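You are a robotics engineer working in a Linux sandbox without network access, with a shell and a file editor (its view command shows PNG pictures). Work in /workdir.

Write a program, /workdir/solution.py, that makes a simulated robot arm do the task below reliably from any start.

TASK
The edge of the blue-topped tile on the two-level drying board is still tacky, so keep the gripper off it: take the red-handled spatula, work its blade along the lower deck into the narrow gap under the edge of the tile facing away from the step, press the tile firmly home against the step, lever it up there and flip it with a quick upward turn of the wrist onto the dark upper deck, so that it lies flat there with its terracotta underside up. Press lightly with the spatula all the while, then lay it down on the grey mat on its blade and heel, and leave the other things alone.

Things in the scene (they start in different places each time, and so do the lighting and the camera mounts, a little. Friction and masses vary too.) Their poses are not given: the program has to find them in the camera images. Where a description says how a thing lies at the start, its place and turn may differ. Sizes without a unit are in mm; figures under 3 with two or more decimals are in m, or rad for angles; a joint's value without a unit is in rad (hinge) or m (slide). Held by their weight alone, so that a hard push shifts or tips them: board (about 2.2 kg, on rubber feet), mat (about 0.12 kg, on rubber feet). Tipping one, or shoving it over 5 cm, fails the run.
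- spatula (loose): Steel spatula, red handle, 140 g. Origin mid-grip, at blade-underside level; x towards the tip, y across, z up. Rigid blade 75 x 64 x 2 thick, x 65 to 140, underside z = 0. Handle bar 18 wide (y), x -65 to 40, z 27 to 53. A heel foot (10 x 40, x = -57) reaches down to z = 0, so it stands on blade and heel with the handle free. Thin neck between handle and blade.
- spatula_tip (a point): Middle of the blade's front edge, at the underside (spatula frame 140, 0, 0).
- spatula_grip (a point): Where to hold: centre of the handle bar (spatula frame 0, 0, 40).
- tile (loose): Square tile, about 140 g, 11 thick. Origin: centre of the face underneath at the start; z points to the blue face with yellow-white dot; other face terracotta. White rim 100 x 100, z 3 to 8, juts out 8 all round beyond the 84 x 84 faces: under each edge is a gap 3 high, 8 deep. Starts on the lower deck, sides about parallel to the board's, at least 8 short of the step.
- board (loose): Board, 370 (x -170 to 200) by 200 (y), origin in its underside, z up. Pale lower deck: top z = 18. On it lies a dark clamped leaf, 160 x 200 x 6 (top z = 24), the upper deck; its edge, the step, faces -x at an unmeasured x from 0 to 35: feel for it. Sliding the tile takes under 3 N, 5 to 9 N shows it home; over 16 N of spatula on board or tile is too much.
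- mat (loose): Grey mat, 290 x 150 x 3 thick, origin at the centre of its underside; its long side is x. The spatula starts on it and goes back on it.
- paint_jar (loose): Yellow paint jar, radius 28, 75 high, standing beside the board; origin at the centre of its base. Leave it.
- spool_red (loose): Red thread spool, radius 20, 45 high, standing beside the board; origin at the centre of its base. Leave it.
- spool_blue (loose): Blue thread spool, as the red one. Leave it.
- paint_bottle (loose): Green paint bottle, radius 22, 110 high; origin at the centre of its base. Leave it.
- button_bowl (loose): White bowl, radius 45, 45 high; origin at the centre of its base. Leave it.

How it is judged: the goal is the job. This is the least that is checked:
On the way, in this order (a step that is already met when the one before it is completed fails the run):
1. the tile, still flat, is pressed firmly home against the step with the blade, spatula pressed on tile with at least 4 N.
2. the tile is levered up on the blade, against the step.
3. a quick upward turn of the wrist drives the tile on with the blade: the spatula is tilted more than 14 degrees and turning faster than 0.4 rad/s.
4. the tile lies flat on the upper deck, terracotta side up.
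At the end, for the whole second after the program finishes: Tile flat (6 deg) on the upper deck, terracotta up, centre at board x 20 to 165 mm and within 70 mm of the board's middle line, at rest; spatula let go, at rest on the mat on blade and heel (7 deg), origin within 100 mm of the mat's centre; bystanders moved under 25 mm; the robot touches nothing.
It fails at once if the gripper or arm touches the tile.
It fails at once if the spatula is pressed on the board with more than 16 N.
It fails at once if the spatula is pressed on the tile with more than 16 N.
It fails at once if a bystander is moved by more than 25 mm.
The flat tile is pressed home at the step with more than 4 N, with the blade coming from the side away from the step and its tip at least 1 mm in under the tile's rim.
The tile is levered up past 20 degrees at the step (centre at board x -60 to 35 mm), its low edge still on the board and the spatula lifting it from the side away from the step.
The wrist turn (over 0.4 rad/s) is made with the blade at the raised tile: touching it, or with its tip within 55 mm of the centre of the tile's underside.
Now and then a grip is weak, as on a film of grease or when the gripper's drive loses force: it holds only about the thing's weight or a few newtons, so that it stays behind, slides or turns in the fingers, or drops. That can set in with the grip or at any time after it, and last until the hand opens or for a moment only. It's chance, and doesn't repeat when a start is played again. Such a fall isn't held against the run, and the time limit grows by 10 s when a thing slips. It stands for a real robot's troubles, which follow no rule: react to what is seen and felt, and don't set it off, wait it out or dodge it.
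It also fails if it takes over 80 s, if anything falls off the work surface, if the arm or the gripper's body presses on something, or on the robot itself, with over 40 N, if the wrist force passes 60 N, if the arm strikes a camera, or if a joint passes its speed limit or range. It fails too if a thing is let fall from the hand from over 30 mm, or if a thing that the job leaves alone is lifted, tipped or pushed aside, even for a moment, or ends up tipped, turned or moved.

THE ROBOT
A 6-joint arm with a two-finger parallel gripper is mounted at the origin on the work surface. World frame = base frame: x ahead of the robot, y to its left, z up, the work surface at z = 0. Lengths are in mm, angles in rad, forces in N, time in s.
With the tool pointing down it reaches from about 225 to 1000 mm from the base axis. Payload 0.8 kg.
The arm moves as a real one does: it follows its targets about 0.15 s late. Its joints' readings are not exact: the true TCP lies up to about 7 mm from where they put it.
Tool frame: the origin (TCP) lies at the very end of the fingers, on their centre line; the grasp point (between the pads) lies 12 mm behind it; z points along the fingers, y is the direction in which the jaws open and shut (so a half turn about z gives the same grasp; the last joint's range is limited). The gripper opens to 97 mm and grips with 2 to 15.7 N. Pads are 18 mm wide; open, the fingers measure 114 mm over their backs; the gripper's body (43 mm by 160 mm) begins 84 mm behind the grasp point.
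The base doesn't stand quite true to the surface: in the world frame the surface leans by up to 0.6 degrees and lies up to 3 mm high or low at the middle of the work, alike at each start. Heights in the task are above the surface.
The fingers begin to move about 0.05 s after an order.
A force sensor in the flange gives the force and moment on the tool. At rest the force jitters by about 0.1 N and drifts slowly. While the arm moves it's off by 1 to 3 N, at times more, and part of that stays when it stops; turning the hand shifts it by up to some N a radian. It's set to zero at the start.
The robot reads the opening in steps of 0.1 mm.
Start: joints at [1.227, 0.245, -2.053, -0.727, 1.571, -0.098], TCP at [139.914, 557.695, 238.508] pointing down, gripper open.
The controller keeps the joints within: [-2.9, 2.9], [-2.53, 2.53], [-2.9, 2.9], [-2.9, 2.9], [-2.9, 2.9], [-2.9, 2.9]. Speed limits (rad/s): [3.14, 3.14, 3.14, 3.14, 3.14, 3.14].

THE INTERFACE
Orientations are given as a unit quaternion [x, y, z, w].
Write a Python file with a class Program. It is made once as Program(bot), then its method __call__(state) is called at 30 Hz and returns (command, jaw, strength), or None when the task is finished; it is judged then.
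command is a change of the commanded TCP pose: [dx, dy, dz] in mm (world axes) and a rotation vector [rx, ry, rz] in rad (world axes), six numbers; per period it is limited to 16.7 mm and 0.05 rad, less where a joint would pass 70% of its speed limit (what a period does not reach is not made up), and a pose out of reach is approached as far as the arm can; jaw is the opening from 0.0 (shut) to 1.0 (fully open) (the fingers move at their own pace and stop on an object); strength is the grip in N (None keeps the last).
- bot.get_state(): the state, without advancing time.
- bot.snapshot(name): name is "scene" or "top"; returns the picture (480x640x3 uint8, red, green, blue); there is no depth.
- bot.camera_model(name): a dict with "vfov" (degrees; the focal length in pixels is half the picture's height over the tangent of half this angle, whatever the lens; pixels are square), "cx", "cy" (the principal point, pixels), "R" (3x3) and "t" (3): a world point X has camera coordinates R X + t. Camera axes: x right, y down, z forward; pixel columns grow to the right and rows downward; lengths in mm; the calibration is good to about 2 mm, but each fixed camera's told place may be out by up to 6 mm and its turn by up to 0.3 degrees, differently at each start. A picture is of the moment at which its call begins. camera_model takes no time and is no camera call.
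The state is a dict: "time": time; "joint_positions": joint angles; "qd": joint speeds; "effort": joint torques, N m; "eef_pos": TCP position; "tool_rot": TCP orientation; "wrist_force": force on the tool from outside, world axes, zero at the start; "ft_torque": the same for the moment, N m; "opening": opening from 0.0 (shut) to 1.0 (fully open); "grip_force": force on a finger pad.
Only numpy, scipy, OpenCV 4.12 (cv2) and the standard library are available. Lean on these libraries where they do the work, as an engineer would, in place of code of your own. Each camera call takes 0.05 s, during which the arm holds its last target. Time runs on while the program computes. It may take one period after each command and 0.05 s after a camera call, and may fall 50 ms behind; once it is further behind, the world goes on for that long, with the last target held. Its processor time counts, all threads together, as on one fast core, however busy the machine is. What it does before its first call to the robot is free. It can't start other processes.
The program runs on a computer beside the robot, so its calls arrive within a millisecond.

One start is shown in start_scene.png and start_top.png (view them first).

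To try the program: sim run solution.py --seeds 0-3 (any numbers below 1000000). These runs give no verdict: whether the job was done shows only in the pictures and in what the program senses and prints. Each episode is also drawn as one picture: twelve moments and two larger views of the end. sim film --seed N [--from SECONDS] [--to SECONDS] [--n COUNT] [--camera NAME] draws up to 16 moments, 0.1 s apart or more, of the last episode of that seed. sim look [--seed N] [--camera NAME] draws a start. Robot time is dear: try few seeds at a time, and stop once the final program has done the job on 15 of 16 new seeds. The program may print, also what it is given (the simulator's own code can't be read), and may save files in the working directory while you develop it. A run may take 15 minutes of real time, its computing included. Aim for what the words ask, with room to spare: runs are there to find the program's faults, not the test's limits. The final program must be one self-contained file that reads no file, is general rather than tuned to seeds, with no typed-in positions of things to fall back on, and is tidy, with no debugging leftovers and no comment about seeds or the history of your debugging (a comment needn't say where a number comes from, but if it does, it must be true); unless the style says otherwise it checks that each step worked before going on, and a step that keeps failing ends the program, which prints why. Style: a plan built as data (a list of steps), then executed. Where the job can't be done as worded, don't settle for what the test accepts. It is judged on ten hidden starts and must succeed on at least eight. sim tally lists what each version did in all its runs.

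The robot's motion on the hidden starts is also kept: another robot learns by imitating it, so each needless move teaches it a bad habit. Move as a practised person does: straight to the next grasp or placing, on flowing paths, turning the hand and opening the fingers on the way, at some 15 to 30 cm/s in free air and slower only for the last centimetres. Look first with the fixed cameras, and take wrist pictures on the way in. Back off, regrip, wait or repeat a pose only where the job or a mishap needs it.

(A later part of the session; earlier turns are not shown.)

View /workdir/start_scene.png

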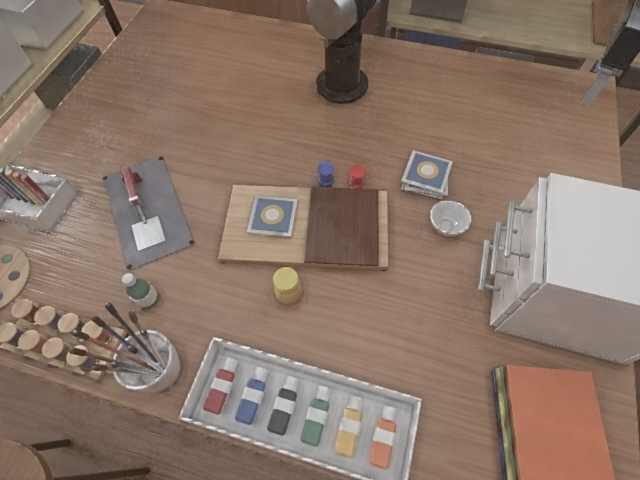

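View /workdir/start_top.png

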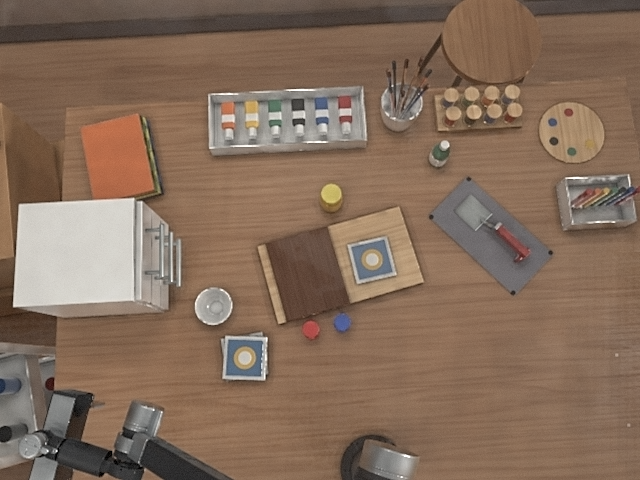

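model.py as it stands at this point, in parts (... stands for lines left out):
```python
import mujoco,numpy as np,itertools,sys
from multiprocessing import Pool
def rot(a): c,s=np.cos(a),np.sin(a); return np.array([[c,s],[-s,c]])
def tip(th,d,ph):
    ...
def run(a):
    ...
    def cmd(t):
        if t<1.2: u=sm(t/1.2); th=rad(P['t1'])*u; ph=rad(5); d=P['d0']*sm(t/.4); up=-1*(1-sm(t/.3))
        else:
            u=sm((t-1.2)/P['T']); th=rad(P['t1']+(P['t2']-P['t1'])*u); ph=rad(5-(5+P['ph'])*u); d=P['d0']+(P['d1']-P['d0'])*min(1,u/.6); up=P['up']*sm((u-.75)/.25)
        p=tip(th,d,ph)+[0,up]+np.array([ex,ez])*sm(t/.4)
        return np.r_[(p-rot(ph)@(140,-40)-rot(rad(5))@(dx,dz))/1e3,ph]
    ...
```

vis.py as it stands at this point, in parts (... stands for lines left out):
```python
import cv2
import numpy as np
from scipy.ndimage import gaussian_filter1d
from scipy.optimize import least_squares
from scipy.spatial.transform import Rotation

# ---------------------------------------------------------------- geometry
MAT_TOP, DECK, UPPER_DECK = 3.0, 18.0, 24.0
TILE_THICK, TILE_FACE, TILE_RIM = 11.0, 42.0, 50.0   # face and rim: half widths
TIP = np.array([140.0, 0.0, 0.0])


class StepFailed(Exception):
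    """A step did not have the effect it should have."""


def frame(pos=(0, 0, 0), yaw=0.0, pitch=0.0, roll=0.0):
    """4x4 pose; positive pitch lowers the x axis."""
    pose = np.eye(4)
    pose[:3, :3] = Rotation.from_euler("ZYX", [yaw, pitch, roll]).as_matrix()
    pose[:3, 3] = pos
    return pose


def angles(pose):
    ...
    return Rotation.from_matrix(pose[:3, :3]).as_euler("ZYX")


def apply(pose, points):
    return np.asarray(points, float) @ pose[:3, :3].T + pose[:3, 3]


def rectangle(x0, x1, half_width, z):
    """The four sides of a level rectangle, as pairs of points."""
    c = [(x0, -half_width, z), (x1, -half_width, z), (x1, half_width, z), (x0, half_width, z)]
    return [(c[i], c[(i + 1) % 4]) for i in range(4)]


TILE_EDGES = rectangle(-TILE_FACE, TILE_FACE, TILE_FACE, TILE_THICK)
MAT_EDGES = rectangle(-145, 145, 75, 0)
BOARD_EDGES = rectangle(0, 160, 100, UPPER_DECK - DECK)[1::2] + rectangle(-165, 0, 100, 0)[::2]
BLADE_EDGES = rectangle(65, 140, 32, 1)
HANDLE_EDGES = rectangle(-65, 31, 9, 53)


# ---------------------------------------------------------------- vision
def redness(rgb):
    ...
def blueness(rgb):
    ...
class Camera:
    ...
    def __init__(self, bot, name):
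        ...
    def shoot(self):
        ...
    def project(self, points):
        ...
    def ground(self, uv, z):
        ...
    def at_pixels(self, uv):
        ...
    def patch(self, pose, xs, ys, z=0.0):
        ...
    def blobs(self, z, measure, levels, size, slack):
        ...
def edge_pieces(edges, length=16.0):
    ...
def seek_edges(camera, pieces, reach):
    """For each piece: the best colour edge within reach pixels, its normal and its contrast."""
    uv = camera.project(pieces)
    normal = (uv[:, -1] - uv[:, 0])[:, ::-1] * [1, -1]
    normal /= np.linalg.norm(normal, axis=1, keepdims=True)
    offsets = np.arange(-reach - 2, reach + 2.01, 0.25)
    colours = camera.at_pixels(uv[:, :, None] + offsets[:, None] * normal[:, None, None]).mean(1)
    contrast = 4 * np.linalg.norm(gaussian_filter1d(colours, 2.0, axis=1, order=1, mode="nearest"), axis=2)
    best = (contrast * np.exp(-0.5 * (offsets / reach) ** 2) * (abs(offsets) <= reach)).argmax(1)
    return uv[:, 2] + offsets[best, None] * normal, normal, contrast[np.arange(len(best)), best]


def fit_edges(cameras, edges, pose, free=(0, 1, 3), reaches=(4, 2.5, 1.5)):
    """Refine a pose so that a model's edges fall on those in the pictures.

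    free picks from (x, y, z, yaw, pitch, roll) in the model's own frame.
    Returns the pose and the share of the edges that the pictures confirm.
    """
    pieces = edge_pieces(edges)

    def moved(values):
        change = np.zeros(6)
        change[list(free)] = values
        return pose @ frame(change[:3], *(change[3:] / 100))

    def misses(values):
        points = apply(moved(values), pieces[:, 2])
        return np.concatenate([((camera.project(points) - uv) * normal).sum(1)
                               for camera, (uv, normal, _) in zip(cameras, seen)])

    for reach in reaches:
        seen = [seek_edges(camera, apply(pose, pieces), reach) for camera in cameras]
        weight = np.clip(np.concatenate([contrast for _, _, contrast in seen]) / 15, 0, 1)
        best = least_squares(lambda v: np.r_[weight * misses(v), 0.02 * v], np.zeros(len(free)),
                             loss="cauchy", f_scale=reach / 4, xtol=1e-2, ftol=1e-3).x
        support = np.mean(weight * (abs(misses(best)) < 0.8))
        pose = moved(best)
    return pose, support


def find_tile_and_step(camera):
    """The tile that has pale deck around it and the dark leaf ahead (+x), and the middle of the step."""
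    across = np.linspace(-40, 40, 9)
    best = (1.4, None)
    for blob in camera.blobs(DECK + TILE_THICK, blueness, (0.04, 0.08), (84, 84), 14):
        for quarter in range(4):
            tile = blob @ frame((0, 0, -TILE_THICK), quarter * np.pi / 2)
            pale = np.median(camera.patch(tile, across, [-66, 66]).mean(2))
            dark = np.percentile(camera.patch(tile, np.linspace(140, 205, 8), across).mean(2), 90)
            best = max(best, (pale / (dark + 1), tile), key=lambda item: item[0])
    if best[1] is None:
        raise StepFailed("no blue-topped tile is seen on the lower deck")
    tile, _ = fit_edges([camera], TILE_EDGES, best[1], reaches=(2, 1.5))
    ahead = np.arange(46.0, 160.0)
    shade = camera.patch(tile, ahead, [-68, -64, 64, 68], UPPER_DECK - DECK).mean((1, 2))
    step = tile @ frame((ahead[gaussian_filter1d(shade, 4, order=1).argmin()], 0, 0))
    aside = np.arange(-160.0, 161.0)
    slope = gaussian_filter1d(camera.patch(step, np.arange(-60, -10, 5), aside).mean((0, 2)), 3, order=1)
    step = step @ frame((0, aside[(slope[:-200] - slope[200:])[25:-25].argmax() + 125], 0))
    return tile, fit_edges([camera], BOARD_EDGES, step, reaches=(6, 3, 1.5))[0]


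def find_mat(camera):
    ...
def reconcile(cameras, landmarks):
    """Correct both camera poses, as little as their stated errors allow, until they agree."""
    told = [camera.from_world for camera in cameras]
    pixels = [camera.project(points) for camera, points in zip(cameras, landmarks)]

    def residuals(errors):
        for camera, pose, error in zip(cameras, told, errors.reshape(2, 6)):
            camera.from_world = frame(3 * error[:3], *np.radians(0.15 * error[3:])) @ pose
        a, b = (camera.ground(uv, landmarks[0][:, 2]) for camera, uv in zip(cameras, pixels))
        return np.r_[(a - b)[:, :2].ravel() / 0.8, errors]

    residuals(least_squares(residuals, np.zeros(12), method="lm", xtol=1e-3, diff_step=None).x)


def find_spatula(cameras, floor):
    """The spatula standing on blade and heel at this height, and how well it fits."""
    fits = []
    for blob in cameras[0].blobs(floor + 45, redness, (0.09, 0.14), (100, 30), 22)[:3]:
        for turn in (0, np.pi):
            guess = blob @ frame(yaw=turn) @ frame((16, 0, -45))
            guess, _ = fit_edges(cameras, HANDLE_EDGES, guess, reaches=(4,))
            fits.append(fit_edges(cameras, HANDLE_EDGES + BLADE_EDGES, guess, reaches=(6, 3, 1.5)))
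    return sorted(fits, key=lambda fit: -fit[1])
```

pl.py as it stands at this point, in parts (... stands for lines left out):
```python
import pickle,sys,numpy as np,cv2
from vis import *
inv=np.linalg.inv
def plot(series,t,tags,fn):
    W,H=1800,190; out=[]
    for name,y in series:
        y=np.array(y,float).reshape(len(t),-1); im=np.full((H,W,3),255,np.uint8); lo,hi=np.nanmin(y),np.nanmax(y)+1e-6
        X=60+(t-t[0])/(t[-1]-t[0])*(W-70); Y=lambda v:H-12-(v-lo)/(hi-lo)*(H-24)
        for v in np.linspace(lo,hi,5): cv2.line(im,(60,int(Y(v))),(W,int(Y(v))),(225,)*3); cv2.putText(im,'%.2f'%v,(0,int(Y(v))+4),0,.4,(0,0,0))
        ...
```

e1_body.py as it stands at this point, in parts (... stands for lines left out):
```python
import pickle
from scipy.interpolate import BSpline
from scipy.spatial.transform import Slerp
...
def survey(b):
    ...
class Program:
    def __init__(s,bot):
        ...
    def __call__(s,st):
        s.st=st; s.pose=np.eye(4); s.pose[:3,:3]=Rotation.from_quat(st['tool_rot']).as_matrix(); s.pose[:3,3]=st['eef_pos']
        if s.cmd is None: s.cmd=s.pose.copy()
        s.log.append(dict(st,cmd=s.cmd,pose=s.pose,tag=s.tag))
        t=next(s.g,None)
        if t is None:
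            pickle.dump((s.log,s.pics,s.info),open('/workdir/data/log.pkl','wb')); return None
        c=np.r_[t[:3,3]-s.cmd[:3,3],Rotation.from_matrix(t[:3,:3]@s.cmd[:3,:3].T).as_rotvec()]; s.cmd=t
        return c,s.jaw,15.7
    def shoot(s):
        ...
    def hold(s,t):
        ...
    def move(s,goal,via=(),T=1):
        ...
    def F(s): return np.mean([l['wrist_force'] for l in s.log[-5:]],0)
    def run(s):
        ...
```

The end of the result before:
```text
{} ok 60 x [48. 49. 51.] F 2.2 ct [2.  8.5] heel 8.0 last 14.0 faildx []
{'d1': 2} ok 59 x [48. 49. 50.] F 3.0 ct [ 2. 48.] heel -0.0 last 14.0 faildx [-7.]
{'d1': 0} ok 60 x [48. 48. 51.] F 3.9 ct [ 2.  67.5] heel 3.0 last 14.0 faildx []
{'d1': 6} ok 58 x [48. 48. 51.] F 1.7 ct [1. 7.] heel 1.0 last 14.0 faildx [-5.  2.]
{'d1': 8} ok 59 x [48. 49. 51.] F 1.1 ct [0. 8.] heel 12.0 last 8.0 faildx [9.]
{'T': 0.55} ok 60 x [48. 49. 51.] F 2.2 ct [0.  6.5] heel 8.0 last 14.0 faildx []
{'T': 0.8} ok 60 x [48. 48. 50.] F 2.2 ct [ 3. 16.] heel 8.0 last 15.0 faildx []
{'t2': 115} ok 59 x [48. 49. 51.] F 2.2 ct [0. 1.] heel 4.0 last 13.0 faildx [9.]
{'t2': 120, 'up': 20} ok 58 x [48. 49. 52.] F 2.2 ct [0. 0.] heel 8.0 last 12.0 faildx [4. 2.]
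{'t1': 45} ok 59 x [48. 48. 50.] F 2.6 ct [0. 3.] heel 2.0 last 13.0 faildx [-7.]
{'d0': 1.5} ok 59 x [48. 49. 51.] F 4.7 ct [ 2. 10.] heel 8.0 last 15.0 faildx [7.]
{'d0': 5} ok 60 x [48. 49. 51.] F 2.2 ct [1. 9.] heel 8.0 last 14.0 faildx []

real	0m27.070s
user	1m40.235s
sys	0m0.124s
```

```bash
cd /workdir; sed -i "s/(P\['t2'\]-P\['t1'\])\*u)/(P['t2']-P['t1'])*u**P['k'])/; s/sm((u-.75)\/.25)/sm(((t-1.2)\/P['T']-P['u0'])\/.45)/; s/up=8)/up=16,k=2,u0=.75)/" model.py; python3 model.py "[{},{'k':1.5},{'k':2.5},{'T':.8},{'T':.8,'k':2.5},{'T':.8,'d1':3},{'T':.8,'d1':5},{'T':.8,'t1':40},{'T':.8,'t2':104},{'T':.8,'u0':.68},{'T':.8,'ph':27,'up':25}]"
```

```text
{} ok 60 x [48. 49. 53.] F 2.3 ct [34. 59.] heel 8.0 last 19.0 faildx []
{'k': 1.5} ok 60 x [48. 49. 52.] F 2.3 ct [16. 38.] heel 7.0 last 17.0 faildx []
{'k': 2.5} ok 60 x [48. 49. 53.] F 2.4 ct [46. 75.] heel 8.0 last 20.0 faildx []
{'T': 0.8} ok 60 x [48. 49. 52.] F 2.3 ct [43.  79.5] heel 8.0 last 19.0 faildx []
{'T': 0.8, 'k': 2.5} ok 60 x [48. 49. 52.] F 2.4 ct [64.  97.5] heel 8.0 last 20.0 faildx []
{'T': 0.8, 'd1': 3} ok 60 x [48. 49. 52.] F 3.2 ct [45.  82.5] heel 6.0 last 19.0 faildx []
{'T': 0.8, 'd1': 5} ok 59 x [48. 49. 52.] F 2.2 ct [46.  76.5] heel 9.0 last 19.0 faildx [4.]
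{'T': 0.8, 't1': 40} ok 60 x [48. 49. 52.] F 2.3 ct [37.  75.5] heel 8.0 last 19.0 faildx []
{'T': 0.8, 't2': 104} ok 60 x [48. 49. 51.] F 2.3 ct [54.  88.5] heel 9.0 last 20.0 faildx []
{'T': 0.8, 'u0': 0.68} ok 60 x [48. 49. 52.] F 2.3 ct [42. 69.] heel 12.0 last 19.0 faildx []
{'T': 0.8, 'ph': 27, 'up': 25} ok 59 x [48. 49. 52.] F 2.4 ct [56. 96.] heel 4.0 last 21.0 faildx [1.]
```

```bash
cd /workdir; python3 - <<'E'
s=open('vis.py').read()
s=s[s.index('class StepFailed'):s.index('def find_spatula')]
s=s.replace(', diff_step=None','')
head='''"""Flip the tile onto the board's upper deck with the spatula, then put the spatula back.

Lengths are in mm, forces in N, moments in N mm, angles in rad; poses are 4x4 matrices.
The step frame has its origin at the foot of the step, x towards the upper deck and z up.
"""
from collections import Counter, deque, namedtuple

import cv2
import numpy as np
from numpy.linalg import inv, norm
from scipy.interpolate import BPoly
from scipy.ndimage import gaussian_filter1d
from scipy.optimize import least_squares
from scipy.spatial.transform import Rotation, Slerp

cv2.setNumThreads(1)

PERIOD = 1 / 30
MAX_SHIFT, MAX_TURN = 16.0, 0.048        # per period, just inside the controller's limits
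JAW_SPAN, JAW_READY, GRIP = 97.0, 50.0, 15.7
FLANGE_TO_PADS = 180.0

MAT_TOP, DECK, STEP_HEIGHT = 3.0, 18.0, 6.0
TILE_THICK, RIM_LOW, RIM_HIGH = 11.0, 3.0, 8.0
TILE_FACE, TILE_RIM = 42.0, 50.0         # half widths
HANDLE_WIDTH = 18.0
TIP = np.array([140.0, 0.0, 0.0])

HOME_X = -TILE_RIM - TILE_FACE           # the tip, fully under the rim of a tile at the step
HOME_FORCE = 6.5
STANDOFF, HOVER = 14.0, 7.0              # the tip comes down this far before the rim, from this height
SLIDE_PITCH, FLICK_PITCH = np.radians([5.0, -25.0])
LEVER_TILT, FLICK_TILT = np.radians([35.0, 106.0])
TRIES = 3


'''
s=s.replace('UPPER_DECK - DECK','STEP_HEIGHT').replace('np.linalg.','')
s=s.replace('def frame(','# ---------------------------------------------------------------- geometry\ndef frame(')
s=s.replace('''def rectangle(''','''def ease(u):
    u = np.clip(u, 0.0, 1.0)
    return u * u * (3 - 2 * u)


def ticks(duration):
    """The share of the duration that has passed after each period."""
    return np.linspace(0, 1, max(1, round(duration / PERIOD)) + 1)[1:]


def tilted_tile(tilt):
    """Pose in the step frame of a tile that rolls up against the step and then over its corner."""
    pose = frame(pitch=tilt)
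    if tilt <= np.pi / 2:
        corners = apply(pose, [(TILE_FACE, 0, 0), (TILE_RIM, 0, RIM_LOW), (TILE_RIM, 0, RIM_HIGH)])
        pose[:3, 3] = -corners[:, 0].max(), 0, -corners[:, 2].min()
    else:
        pose[:3, 3] = (0, 0, STEP_HEIGHT) - apply(pose, (TILE_RIM - STEP_HEIGHT, 0, RIM_HIGH))
    return pose


def tip_under_rim(tilt, play, pitch):
    """x and z of the tip when the blade carries the tilted tile's rim, play short of the gap's end."""
    x, _, z = apply(tilted_tile(tilt), (-TILE_FACE - play, 0, RIM_LOW)) - apply(frame(pitch=pitch), (0, 0, 2))
    return x, z


def rectangle(''')
s=s.replace('''MAT_EDGES =''','''FLIPPED_EDGES = TILE_EDGES + rectangle(-TILE_RIM, TILE_RIM, TILE_RIM, RIM_HIGH)
MAT_EDGES =''').replace('''9, 53)
''','''9, 53)
GRASP = frame((3, 0, 28), roll=np.pi)    # the TCP in the spatula's frame
''')
tail='''def find_spatula(cameras, free):
    """The spatula, right way up; free as for fit_edges."""
    top, fits = cameras[0], []
    for blob in top.blobs(MAT_TOP + 45, redness, (0.09, 0.14), (100, 30), 22)[:3]:
        for turn in (0, np.pi):
            guess, _ = fit_edges([top], HANDLE_EDGES, blob @ frame(yaw=turn) @ frame((16, 0, -45)), reaches=(4, 2))
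            fits.append(fit_edges(cameras, HANDLE_EDGES + BLADE_EDGES, guess, free, reaches=(6, 3, 1.5)))
    pose, support = max(fits, key=lambda fit: fit[1], default=(None, 0))
    if support < 0.55:
        raise StepFailed("the spatula is not seen standing on blade and heel")
    return pose


def find_flipped_tile(cameras, step):
    """The tile, if it lies flat on the upper deck with its terracotta face up, else None."""
    xs, ys = np.arange(-30.0, 200.0, 2), np.arange(-130.0, 130.0, 2)
    whiteness = cameras[0].patch(step, xs, ys, STEP_HEIGHT + RIM_HIGH).min(2)
    ring = np.pad(np.pad(np.zeros((42, 42), np.float32), 4, constant_values=1), 2)
    col, row = cv2.minMaxLoc(cv2.matchTemplate(whiteness, ring, cv2.TM_CCOEFF))[3]
    guess = step @ frame((xs[row + len(ring) // 2], ys[col + len(ring) // 2], STEP_HEIGHT))
    tile, support = max((fit_edges(cameras, FLIPPED_EDGES, guess @ frame(yaw=yaw), reaches=(2, 1.5))
                         for yaw in (0, -0.2, 0.2)), key=lambda fit: fit[1])
    across = np.linspace(-35, 35, 8)
    terracotta = np.median(blueness(cameras[0].patch(tile, across, across, TILE_THICK))) < -0.05
    return tile if terracotta and support > 0.55 else None


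# ---------------------------------------------------------------- arm
class Arm:
    """What the arm senses, and its motions: generators that yield one target pose per period."""

    def __init__(self):
        self.pose = self.target = None
        self.opening = self.jaw = JAW_SPAN
        self.grip_force = 0.0
        self.wrenches = deque(maxlen=6)

    def sense(self, state):
        self.pose = frame(state["eef_pos"])
        self.pose[:3, :3] = Rotation.from_quat(state["tool_rot"]).as_matrix()
        self.opening, self.grip_force = state["opening"] * JAW_SPAN, state["grip_force"]
        self.wrenches.append([state["wrist_force"], 1000 * np.asarray(state["ft_torque"])])
        if self.target is None:
            self.target = self.pose

    def wrench(self, samples=6):
        """Force and moment (two rows), averaged over the latest samples."""
        return np.mean(list(self.wrenches)[-samples:], axis=0)

    def command(self, goal):
        shift = goal[:3, 3] - self.target[:3, 3]
        turn = Rotation.from_matrix(goal[:3, :3] @ self.target[:3, :3].T).as_rotvec()
        share = 1 / max(1.0, norm(shift) / MAX_SHIFT, norm(turn) / MAX_TURN)
        target = frame(self.target[:3, 3] + share * shift)
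        target[:3, :3] = Rotation.from_rotvec(share * turn).as_matrix() @ self.target[:3, :3]
        self.target = target
        return share * np.r_[shift, turn], self.jaw / JAW_SPAN, GRIP

    def hold(self, duration):
        for _ in ticks(duration):
            yield self.target

    def glide(self, goal, via=(), speed=250.0, ramps=(0.35, 0.5), turning=(0.0, 0.85)):
        """One Bezier curve to the goal, turning the hand over the given part of the way."""
        points = np.array([self.target[:3, 3], *via, goal[:3, 3]])
        curve, knots = BPoly(points[:, None], [0, 1]), np.linspace(0, 1, 200)
        length = np.r_[0, np.cumsum(norm(np.diff(curve(knots), axis=0), axis=1) + 1e-9)]
        turn = Slerp([0, 1], Rotation.from_matrix([self.target[:3, :3], goal[:3, :3]]))
        duration = length[-1] / speed + sum(ramps) / 2
        time = ticks(duration) * duration - PERIOD / 2
        pace = ease(time / ramps[0]) * ease((duration - time) / ramps[1])
        for done in np.cumsum(pace) / pace.sum():
            pose = frame(curve(np.interp(done * length[-1], length, knots)))
            pose[:3, :3] = turn(ease((done - turning[0]) / (turning[1] - turning[0]))).as_matrix()
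            yield pose


def above(pose, z):
    return np.r_[pose[:2, 3], z]


# ---------------------------------------------------------------- the job's steps
class Job:
    """What is known of the scene, and the steps. Each raises StepFailed unless it worked."""

    def __init__(self, bot, arm):
        self.arm = arm
        self.cameras = [Camera(bot, "top"), Camera(bot, "scene")]
        self.tile = self.step = self.mat = self.spatula = None
        self.grasp = None          # the TCP in the spatula's frame while it is held
        self.unloaded = None       # the wrench with the blade touching nothing
        self.flipped = False

    def shoot(self):
        for camera in self.cameras:
            camera.shoot()

    def lane(self):
        """The step frame, moved along the step to the tile's centre line."""
        return self.step @ frame((0, (inv(self.step) @ self.tile)[1, 3], 0))

    def hand_for(self, x, z, pitch=SLIDE_PITCH):
        """The TCP pose that puts the tip at x, z in the lane."""
        return self.lane() @ frame((x, 0, z), pitch=pitch) @ frame(-TIP) @ self.grasp

    def tip(self, hand):
        """Where in the lane this TCP pose puts the tip."""
        return apply(inv(self.lane()) @ hand @ inv(self.grasp), TIP)

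    def correct_tip(self, error):
        """Take note that the tip is this far (lane axes) from where it was thought to be."""
        to_spatula = self.grasp @ inv(self.arm.pose) @ self.lane()
        self.grasp = frame(-to_spatula[:3, :3] @ error) @ self.grasp

    def load(self, samples=2):
        """Force and moment on the blade, in lane axes."""
        return (self.arm.wrench(samples) - self.unloaded) @ self.step[:3, :3]

    def thrust(self, samples=2):
        """How hard the blade pushes ahead. The moment drifts less than the force and counts more."""
        force, moment = self.load(samples)
        return -0.3 * force[0] + 0.7 * moment[1] / FLANGE_TO_PADS

    def check_grip(self):
        if self.grasp is not None and self.arm.opening < HANDLE_WIDTH - 5:
            self.grasp = None
            raise StepFailed("the spatula slipped out of the fingers")

    def survey(self):
        self.shoot()
        top, scene = self.cameras
        (tile, step), (tile_2, step_2) = find_tile_and_step(top), find_tile_and_step(scene)
        apart = tile_2[:3, 3] - tile[:3, 3]
        if norm(apart) > 35:
            raise StepFailed("the cameras disagree about the tile")
        mat = find_mat(top)
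        mat_2, _ = fit_edges([scene], MAT_EDGES, frame(apart) @ mat, reaches=(6, 3, 1.5))
        reconcile(self.cameras, [np.r_[apply(t, [(0, -20, TILE_THICK), (0, 20, TILE_THICK)]),
                                       apply(s, [(0, 0, STEP_HEIGHT)]), apply(m, [(-100, 0, 0), (100, 0, 0)])]
                                 for t, s, m in ((tile, step, mat), (tile_2, step_2, mat_2))])
        halfway = frame(apart / 2)
        self.tile, _ = fit_edges(self.cameras, TILE_EDGES, halfway @ tile, reaches=(2, 1.5))
        self.step, _ = fit_edges(self.cameras, BOARD_EDGES, halfway @ step)
        self.mat, _ = fit_edges(self.cameras, MAT_EDGES, halfway @ mat)
        self.spatula = find_spatula(self.cameras, free=(0, 1, 3))
        if self.mat[:3, 0] @ self.spatula[:3, 0] < 0:
            self.mat = self.mat @ frame(yaw=np.pi)
        yield self.arm.target

    def take_spatula(self):
        arm, hand = self.arm, self.spatula @ GRASP
        arm.jaw = JAW_READY
        height = max(arm.target[2, 3] - 60, hand[2, 3] + 70)
        yield from arm.glide(hand, [above(hand, height), above(hand, hand[2, 3] + 60)], 290, ramps=(0.4, 0.8))
        yield from arm.hold(0.1)
        for u in ticks(0.6):
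            arm.jaw = JAW_READY * (1 - u)
            yield hand
        yield from arm.hold(0.1)
        if abs(arm.opening - HANDLE_WIDTH) > 3:
            raise StepFailed(f"the fingers closed to {arm.opening:.0f} mm, not on the handle")
        self.grasp = inv(self.spatula) @ arm.pose

    def carry_to_tile(self):
        arm = self.arm
        rim = apply(inv(self.lane()) @ self.tile, [(-TILE_RIM, -32, 0), (-TILE_RIM, 32, 0)])
        hand = self.hand_for(rim[:, 0].min() - STANDOFF, HOVER)
        height = hand[2, 3] + 25
        yield from arm.glide(hand, [above(arm.target, height - 15), above(arm.target, height), above(hand, height)],
                             200, turning=(0.15, 0.9))
        yield from arm.hold(0.2)
        self.shoot()
        expected = arm.pose @ inv(self.grasp)
        skews = (0,) if arm.opening < HANDLE_WIDTH + 0.4 else (0, -0.07, 0.07)
        seen, support = max((fit_edges(self.cameras, BLADE_EDGES, expected @ frame(yaw=skew), free=(0, 1, 2, 3))
                             for skew in skews), key=lambda fit: fit[1])
        error = apply(inv(self.lane()) @ seen, TIP) - self.tip(arm.pose)
        if support < 0.55 or np.any(abs(error) > (7, 16, 6)):
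            raise StepFailed("the blade is not where the hand should have brought it")
        self.correct_tip(error * (1, 0, 1))

    def touch_deck(self):
        x, _, z = self.tip(self.arm.target)
        self.unloaded = self.arm.wrench(4)
        while self.load()[1, 1] > -55:
            z -= 12 * PERIOD
            if z < -9:
                raise StepFailed("the deck was not felt under the blade")
            yield self.hand_for(x, z)

    def press_home(self):
        arm = self.arm
        x, _, z = self.tip(arm.target)
        speed = 0.0
        while self.thrust() < HOME_FORCE - 0.7:
            allowed = np.interp(x - HOME_X, (-22, -11, -3), (45, 13, 7))
            speed = min(speed + 5, allowed * np.clip((HOME_FORCE - self.thrust()) / 5, 0.2, 1))
            x += speed * PERIOD
            if x > HOME_X + 12:
                raise StepFailed("the step was not felt")
            yield self.hand_for(x, z)
        yield from arm.hold(0.25)
        x, _, z = self.tip(arm.pose)
        if self.thrust(4) < 5 or abs(x - HOME_X) > 4:
            raise StepFailed("the tile is not home with the blade under its rim")
        self.correct_tip((HOME_X - x, 0, -z))

    def lever_up(self):
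        pressed = self.tip(self.arm.target)[::2] - tip_under_rim(0, 0, SLIDE_PITCH)
        for u in ticks(1.1):
            tip = tip_under_rim(LEVER_TILT * ease((u - 0.1) / 0.9), 3 * ease(3 * u), SLIDE_PITCH)
            yield self.hand_for(*(tip + pressed * (1 - ease(4 * u))))
        yield from self.arm.hold(0.1)
        self.shoot()
        tilts = LEVER_TILT + np.radians(np.arange(-6, 3.1, 0.5))
        support = [edge_support(self.cameras, TILE_EDGES, self.lane() @ tilted_tile(tilt)) for tilt in tilts]
        if max(support) < 0.1:
            raise StepFailed("the tile did not rise with the blade")

    def flick(self):
        """The wrist's turn leads, so that the blade is still driving the tile once it points upward."""
        for u in 1.15 * ticks(0.85):
            pitch = SLIDE_PITCH + (FLICK_PITCH - SLIDE_PITCH) * ease(u)
            tilt = LEVER_TILT + (FLICK_TILT - LEVER_TILT) * ease(u) ** 2.5
            x, z = tip_under_rim(tilt, 3 + ease(2 * u), pitch)
            yield self.hand_for(x, z + 16 * ease((u - 0.7) / 0.45), pitch)
        yield from self.arm.hold(0.25)
        self.shoot()
        tile = find_flipped_tile(self.cameras, self.step)
        if tile is None:
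            raise StepFailed("the tile is not lying terracotta side up on the upper deck")
        self.flipped = True

    def lay_down(self):
        arm = self.arm
        self.spatula = self.mat @ frame((-30, 0, 0))
        hand = self.spatula @ GRASP
        height = max(arm.target[2, 3], hand[2, 3] + 60)
        yield from arm.glide(frame((0, 0, 6)) @ hand, [above(arm.target, height), above(hand, height), above(hand, height - 15)],
                             220, turning=(0.0, 0.7))
        free = arm.wrench(3)[0, 2]
        while arm.target[2, 3] > hand[2, 3] - 0.5 and arm.wrench(2)[0, 2] - free < 4:
            yield frame((0, 0, -18 * PERIOD)) @ arm.target
        yield from arm.hold(0.15)

    def let_go(self):
        arm = self.arm
        self.grasp, arm.jaw = None, JAW_READY
        yield from arm.hold(0.2)
        yield from arm.glide(frame((0, 0, 75)) @ arm.target, speed=200, ramps=(0.35, 0.35))
        yield from arm.hold(0.15)
        self.shoot()
        seen, support = fit_edges(self.cameras, BLADE_EDGES, self.spatula, reaches=(6, 3, 1.5))


Step = namedtuple("Step", "name action")
PLAN = [
    Step("survey the table", Job.survey),
    Step("take the spatula", Job.take_spatula),
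    Step("carry it to the tile", Job.carry_to_tile),
    Step("touch the deck", Job.touch_deck),
    Step("press the tile home", Job.press_home),
    Step("lever the tile up", Job.lever_up),
    Step("flick it over", Job.flick),
    Step("lay the spatula down", Job.lay_down),
    Step("let go", Job.let_go),
]


class Program:
    def __init__(self, bot):
        self.arm = Arm()
        self.job = Job(bot, self.arm)
        self.targets = self.execute()

    def __call__(self, state):
        self.arm.sense(state)
        target = next(self.targets, None)
        return None if target is None else self.arm.command(target)

    def execute(self):
        for step in PLAN:
            try:
                yield from step.action(self.job)
            except StepFailed as why:
                print(step.name, why)
                return
'''
s=s.replace('''def fit_edges(''','''def edge_support(cameras, edges, pose):
    """The share of a model's edges that the pictures confirm."""
    pieces, scores = apply(pose, edge_pieces(edges)), []
    for camera in cameras:
        uv, normal, weight = seek_edges(camera, pieces, 1.5)
        scores.append(weight * (abs(((camera.project(pieces[:, 2]) - uv) * normal).sum(1)) < 0.8))
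    return np.mean(scores)


def fit_edges(''')
s=s.replace("normal, contrast[np.arange(len(best)), best]","normal, np.minimum(contrast[np.arange(len(best)), best] / 15, 1)").replace("its normal and its contrast","its normal and its clarity (0 to 1)")
s=s.replace("np.clip(np.concatenate([contrast for _, _, contrast in seen]) / 15, 0, 1)","np.concatenate([clarity for _, _, clarity in seen])")
s=s.replace("        support = np.mean(weight * (abs(misses(best)) < 0.8))\n","").replace("return pose, support","return pose, edge_support(cameras, edges, pose)").replace("the share of the edges that the pictures confirm","its edge_support")
open('solution.py','w').write(head+s+tail)
E
cat > devtail.py <<'E'

# ---- development wrapper
import pickle as _pk, sys as _sys
np.set_printoptions(precision=2,suppress=True,linewidth=200)
_D=dict(log=[],pics=[],tag='',t=0,t0=0)
def _P(p): return np.r_[p[:3,3],np.degrees(angles(p))]
def _wrap(step):
    def act(job):
        _D['tag']=step.action.__name__; _D['t0']=_D['t']; g=step.action(job); fr=g.gi_frame
        try: yield from g
        finally:
            L=dict(fr.f_locals); o={k:np.round(np.max(L[k]) if k=='support' else L[k],2).tolist() for k in('support','error','x','z','sag') if k in L}
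            if 'tilts' in L and 'support' in L: o['tilt']=float(np.degrees(L['tilts'][np.argmax(L['support'])]).round(1))
            if _D['tag'] in('flick','lever_up') and L.get('tile') is not None: o['tile']=_P(inv(job.step)@L['tile'])
            if _D['tag']=='press_home': o['F']=round(float(job.thrust(4)),1)
            if _D['tag'] in('let_go','withdraw') and 'seen' in L: o['sp']=_P(inv(job.mat)@L['seen'])
            if _D['tag']=='look_again': o['sp']=_P(inv(job.mat)@job.spatula)
            print('%.1f %s open %.1f grip %.1f'%(_D['t'],_D['tag'],job.arm.opening,job.arm.grip_force),o)
    return step._replace(action=act)
for _n in ('PLAN','RECOVERY'):
    if _n in globals(): globals()[_n][:]=[_wrap(s) for s in globals()[_n]]
_shoot=Job.shoot
def _sh(j):
    _shoot(j); _D['pics'].append((_D['tag'],j.arm.pose,[(np.uint8(c.image),c.from_world) for c in j.cameras]))
Job.shoot=_sh
_Prog=Program
class Program(_Prog):
    def __call__(s,st):
        _D['t']=st['time']
        r=super().__call__(st)
        _D['log'].append(dict(st,cmd=s.arm.target,pose=s.arm.pose,tag=_D['tag']))
        if r is None:
            j=s.job; _pk.dump((_D['log'],_D['pics'],dict(step=j.step,tile=j.tile,mat=j.mat,G=GRASP)),open('/workdir/data/log.pkl','wb'))
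        elif 'FAULT' in globals(): r=FAULT(r,_D)
        return r
E
cat > go.sh <<'E'
#!/bin/bash
# usage: [FAULT=file] go.sh seeds...
cat solution.py devtail.py $FAULT > dev.py
for s in "$@"; do rm -f data/log.pkl; sim run dev.py --seeds $s-$s | grep -v '^1 run\|printed:'; mv data/log.pkl data/L$s.pkl; done
E
chmod +x go.sh; ./go.sh 0; python3 pl.py data/L0.pkl 3 99
```

View /workdir/pics/p.png

View /workdir/pics/q.png

```text
seed 0: ran (17.63 s, 0.23 s of it while the program computed)
  peaks (forces smoothed over 0.04 s; joint_speed as a share of its limit): {'wrist_N': 6.24, 'joint_speed': 0.32}
    0.4 survey open 97.0 grip 0.0 {}
    5.1 take_spatula open 18.0 grip 15.6 {}
    6.4 carry_to_tile open 18.0 grip 15.6 {'support': 0.8100000023841858, 'error': [1.24, 1.75, 1.11]}
    7.5 touch_deck open 18.0 grip 15.6 {'x': -151.09, 'z': -3.49}
    10.4 press_home open 18.0 grip 15.7 {'x': -94.14, 'z': -3.12, 'F': 6.6}
    11.6 lever_up open 18.0 grip 15.7 {'support': 1.0, 'tilt': 34.0}
    12.8 flick open 18.0 grip 15.7 {'x': 20.85, 'z': 92.08, 'tile': array([49.64,  5.27,  6.  , -1.7 ,  0.  ,  0.  ])}
    15.2 lay_down open 18.0 grip 15.7 {}
    16.2 let_go open 50.0 grip 0.0 {'support': 0.8899999856948853, 'sp': array([-30.14,   1.06,   0.  ,   0.01,   0.  ,   0.  ])}
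seed 0 drawn, picture: /workdir/pics/film_18_0.png
```

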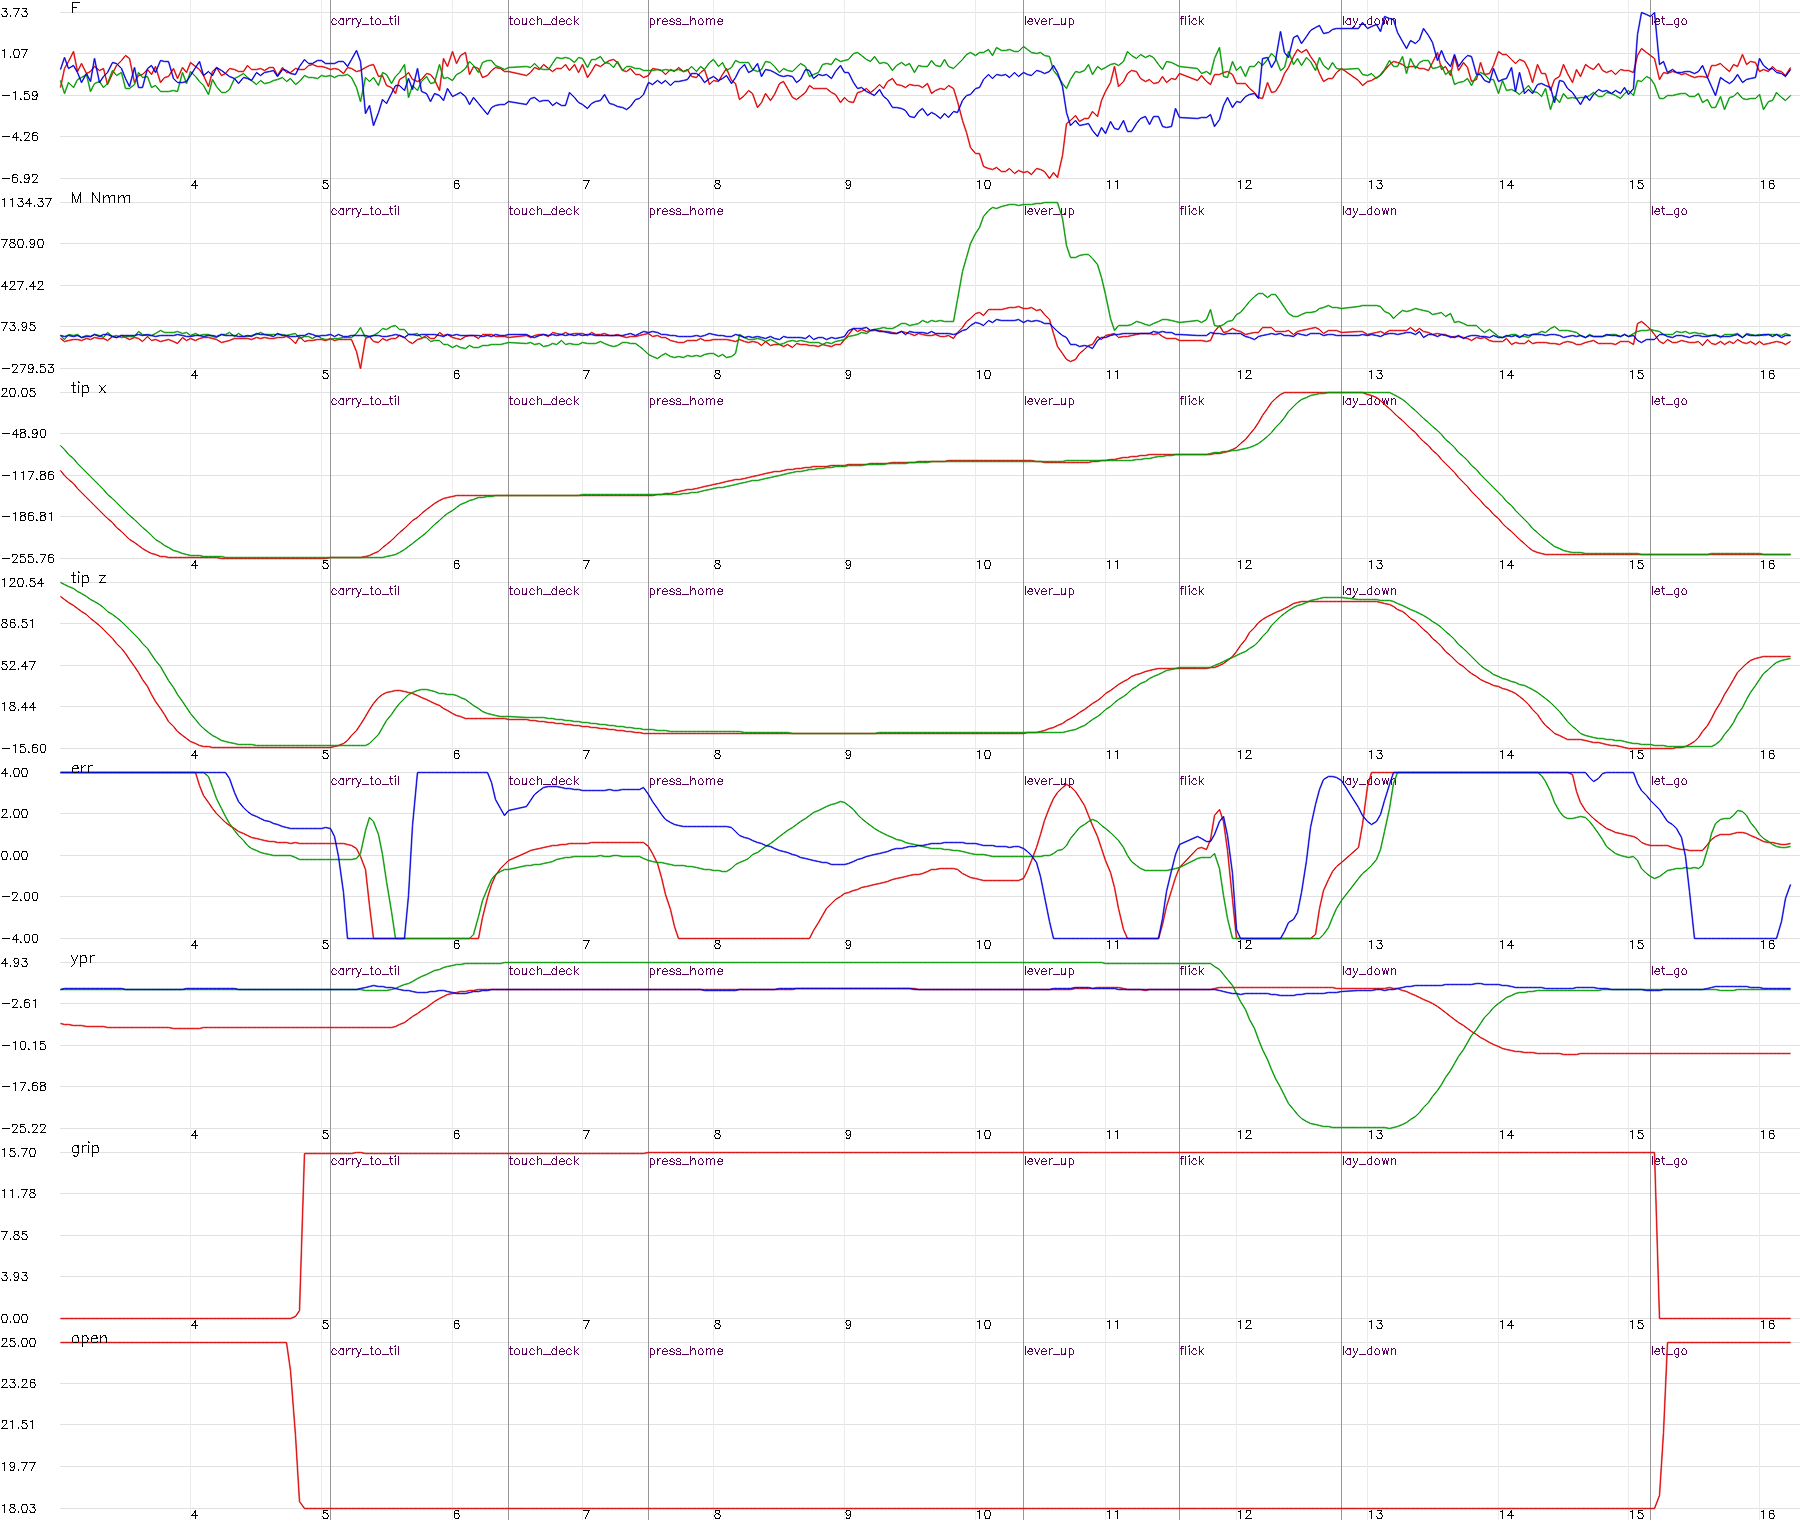

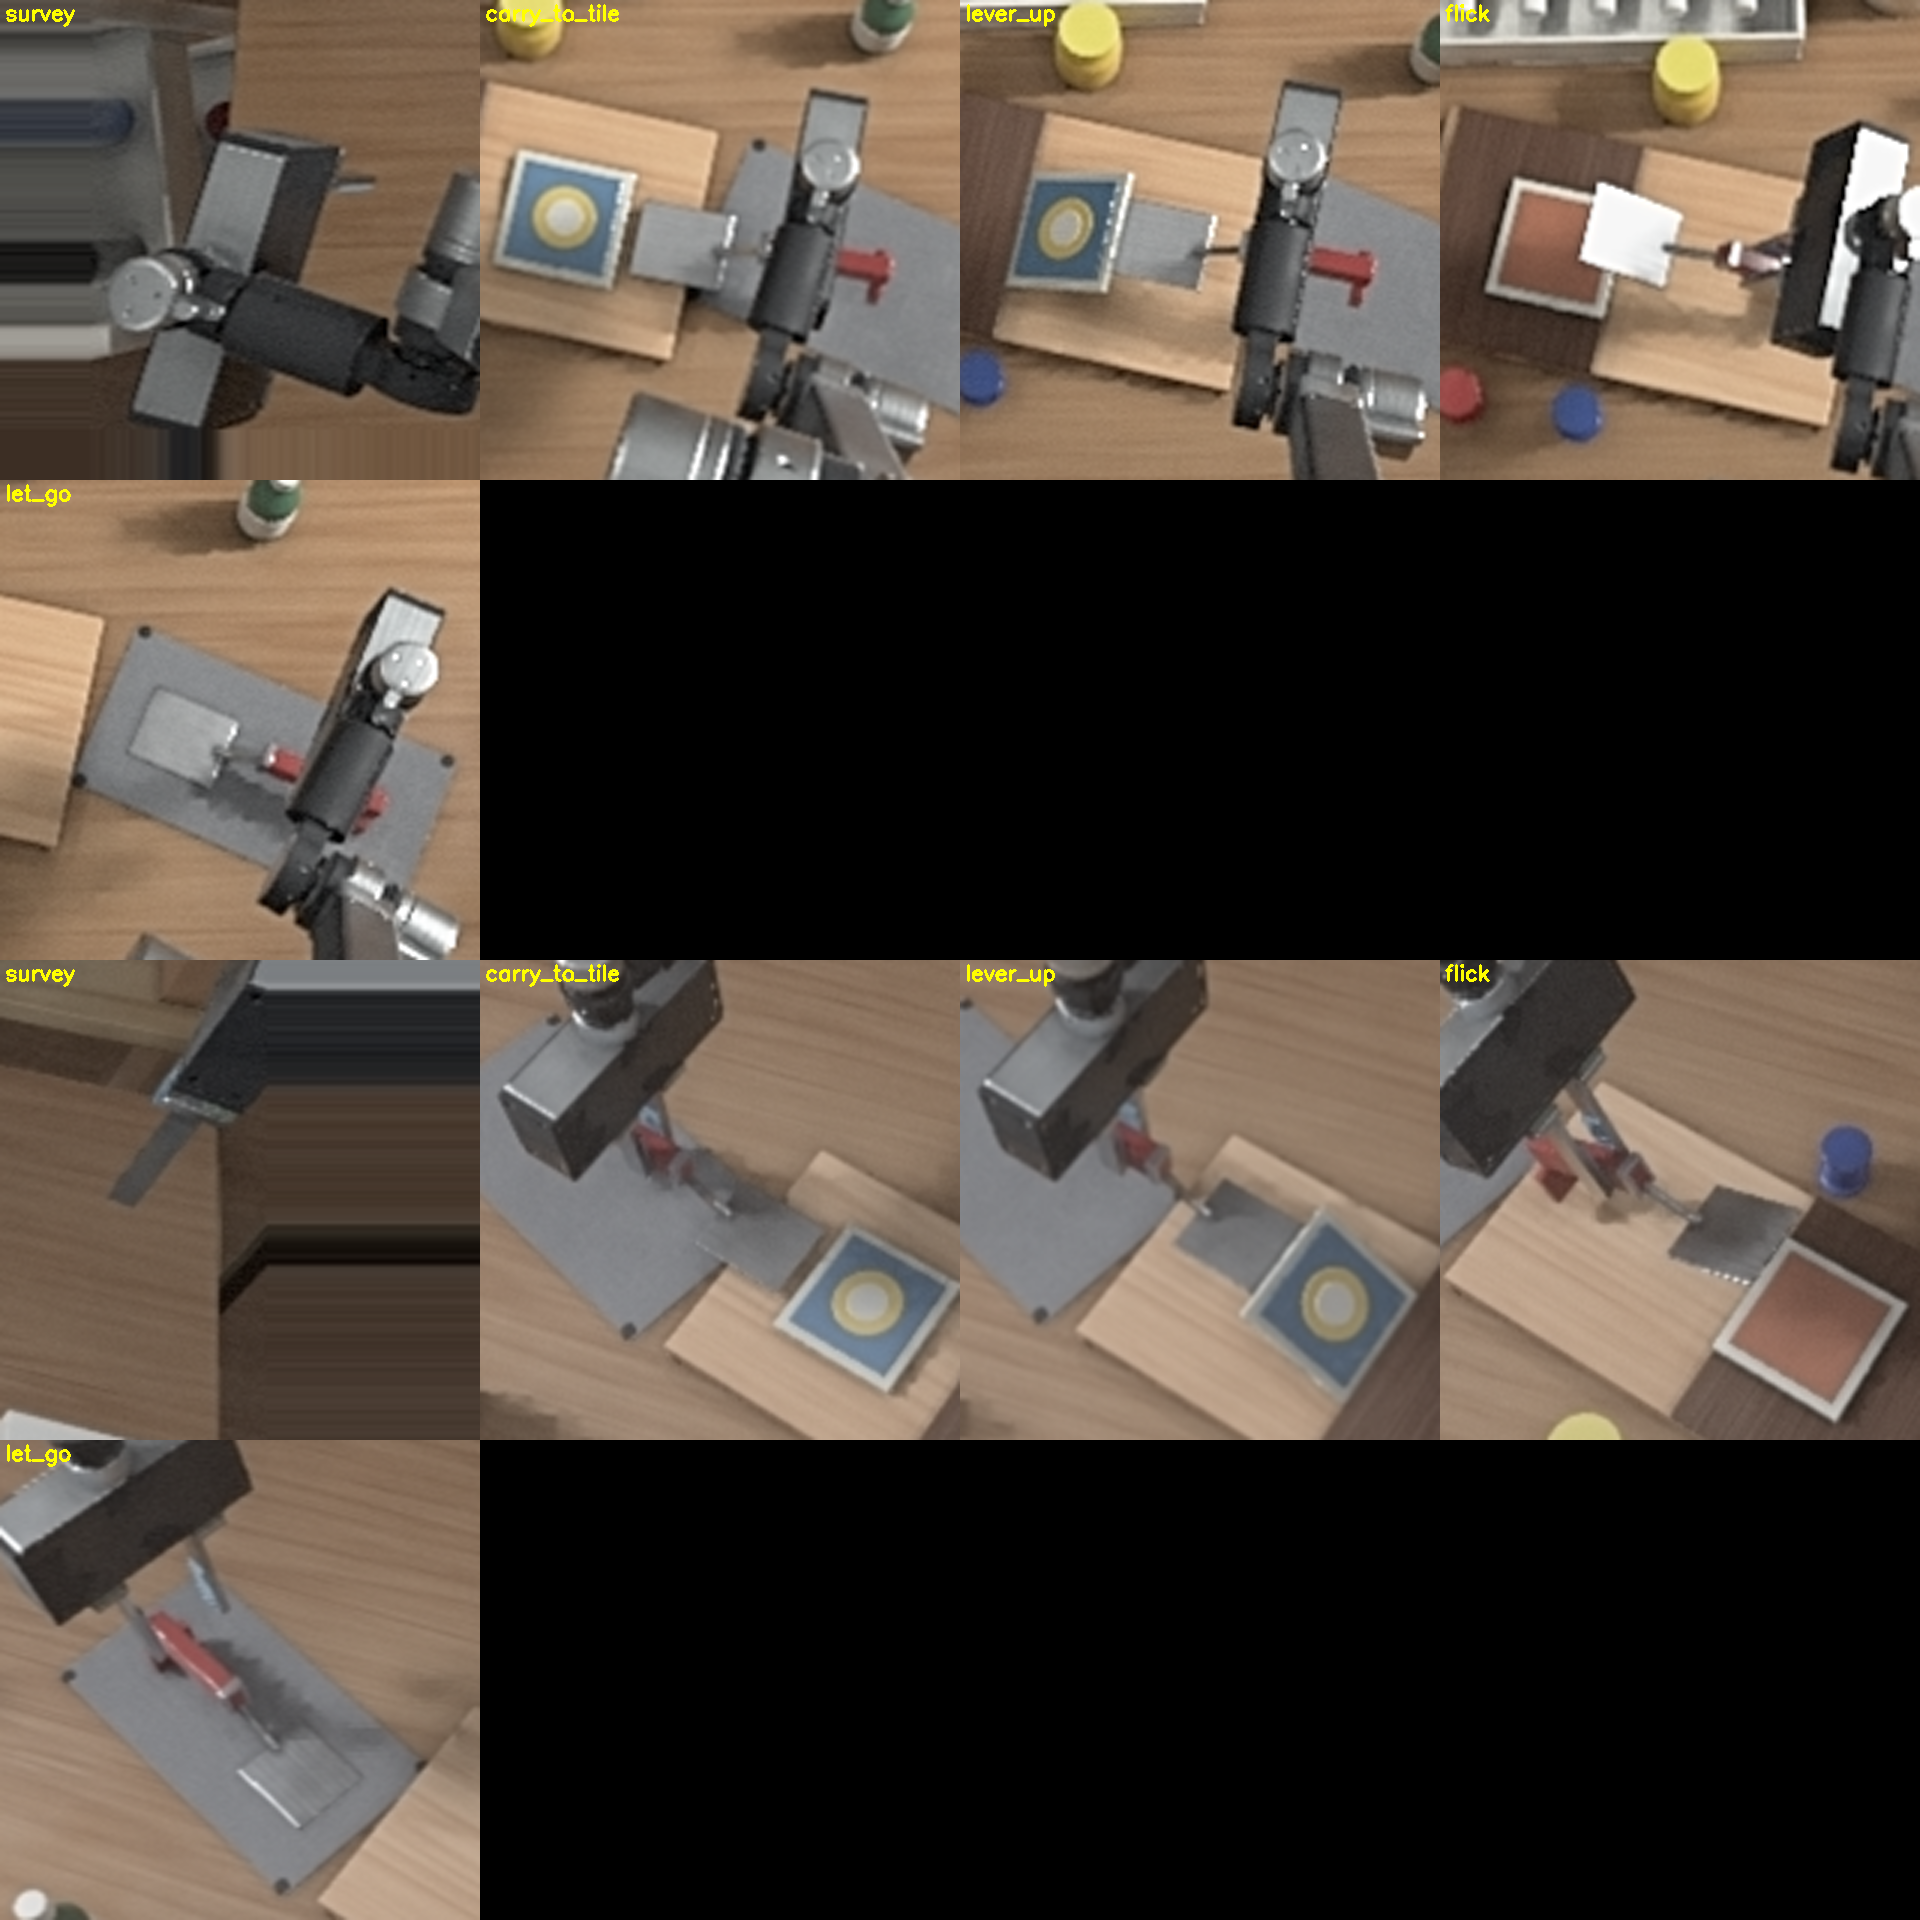

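```bash
cd /workdir; sim film --seed 0 --from 11.7 --to 12.8 --n 12 --camera scene
python3 - <<'E'
s=open('solution.py').read()
s=s.replace("ticks(1.1)","ticks(1.2)").replace("ease((u - 0.1) / 0.9), 3 * ease(3 * u)","ease((u - 0.15) / 0.85), 3 * ease(5 * u)").replace("(1 - ease(4 * u))","(1 - ease(5 * u))")
open('solution.py','w').write(s)
E
./go.sh 1 5 6 9; ls pics
```

```text
picture: /workdir/pics/part_0_0.png
seed 1: ran (18.38 s, 0.15 s of it while the program computed)
  peaks (forces smoothed over 0.04 s; joint_speed as a share of its limit): {'wrist_N': 6.09, 'joint_speed': 0.36}
    0.3 survey open 97.0 grip 0.0 {}
    5.0 take_spatula open 18.3 grip 15.2 {}
    6.5 carry_to_tile open 18.3 grip 15.2 {'support': 1.0, 'error': [1.54, 5.47, 0.12]}
    7.8 touch_deck open 18.3 grip 15.3 {'x': -143.32, 'z': -6.49}
    10.8 press_home open 18.0 grip 15.7 {'x': -92.54, 'z': -5.49, 'F': 6.8}
    12.1 lever_up open 18.0 grip 15.7 {'support': 1.0, 'tilt': 32.0}
    13.3 flick open 18.0 grip 15.7 {'x': 20.85, 'z': 92.08, 'tile': array([51.73, 12.84,  6.  , -1.75,  0.  ,  0.  ])}
    15.9 lay_down open 18.0 grip 15.7 {}
    17.0 let_go open 50.0 grip 0.0 {'support': 0.9399999976158142, 'sp': array([-30.18,   6.94,   0.  ,  -0.04,   0.  ,   0.  ])}
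seed 1 drawn, picture: /workdir/pics/film_19_1.png
seed 5: ran (18.52 s, 0.19 s of it while the program computed)
  peaks (forces smoothed over 0.04 s; joint_speed as a share of its limit): {'wrist_N': 6.13, 'joint_speed': 0.3}
    0.3 survey open 97.0 grip 0.0 {}
    4.9 take_spatula open 18.0 grip 15.6 {}
    6.8 carry_to_tile open 18.0 grip 15.6 {'support': 0.9599999785423279, 'error': [-0.77, -1.48, 1.25]}
    7.6 touch_deck open 18.0 grip 15.6 {'x': -151.67, 'z': -0.15}
    10.9 press_home open 18.0 grip 15.7 {'x': -91.52, 'z': 1.01, 'F': 6.6}
    12.2 lever_up open 18.0 grip 15.7 {'support': 1.0, 'tilt': 32.5}
    13.4 flick open 18.0 grip 15.7 {'x': 20.85, 'z': 92.08, 'tile': array([50.69, -4.9 ,  6.  ,  0.09,  0.  ,  0.  ])}
    16.1 lay_down open 18.0 grip 15.7 {}
    17.1 let_go open 50.0 grip 0.0 {'support': 0.8399999737739563, 'sp': array([-32.01,   1.76,   0.  ,  -0.21,   0.  ,   0.  ])}
seed 5 drawn, picture: /workdir/pics/film_20_5.png
seed 6: ran (9.1 s, 0.1 s of it while the program computed)
  peaks (forces smoothed over 0.04 s; joint_speed as a share of its limit): {'wrist_N': 2.42, 'joint_speed': 0.37}
    0.2 survey open 97.0 grip 0.0 {}
    4.7 take_spatula open 18.0 grip 15.5 {}
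    6.2 carry_to_tile open 18.0 grip 15.7 {'support': 0.9599999785423279, 'error': [-2.79, -0.89, 2.67]}
    7.8 touch_deck open 18.0 grip 15.7 {'x': -168.15, 'z': -9.12}
    touch the deck the deck was not felt under the blade
seed 6 drawn, picture: /workdir/pics/film_21_6.png
seed 9: ran (17.07 s, 0.14 s of it while the program computed)
  peaks (forces smoothed over 0.04 s; joint_speed as a share of its limit): {'wrist_N': 6.12, 'joint_speed': 0.38}
    0.3 survey open 97.0 grip 0.0 {}
    4.7 take_spatula open 18.2 grip 15.4 {}
    6.2 carry_to_tile open 18.2 grip 15.4 {'support': 0.9700000286102295, 'error': [0.05, -0.1, 0.2]}
    7.4 touch_deck open 18.2 grip 15.5 {'x': -127.24, 'z': -5.61}
    9.8 press_home open 18.0 grip 15.7 {'x': -93.99, 'z': -4.58, 'F': 7.0}
    11.1 lever_up open 18.0 grip 15.7 {'support': 1.0, 'tilt': 33.5}
    12.3 flick open 18.0 grip 15.7 {'x': 20.85, 'z': 92.08, 'tile': array([50.73, 11.66,  6.  , -2.12,  0.  ,  0.  ])}
    14.6 lay_down open 18.0 grip 15.7 {}
    15.7 let_go open 50.0 grip 0.0 {'support': 0.9300000071525574, 'sp': array([-30.98,   4.23,   0.  ,   0.39,   0.  ,   0.  ])}
seed 9 drawn, picture: /workdir/pics/film_22_9.png
all_scene.png
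all_top.png
film_17_0.png
film_18_0.png
film_19_1.png
film_20_5.png
film_21_6.png
film_22_9.png
look_1.png
look_2.png
look_3.png
look_4.png
look_5.png
look_6.png
o.png
o2.png
p.png
part_0_0.png
q.png
```

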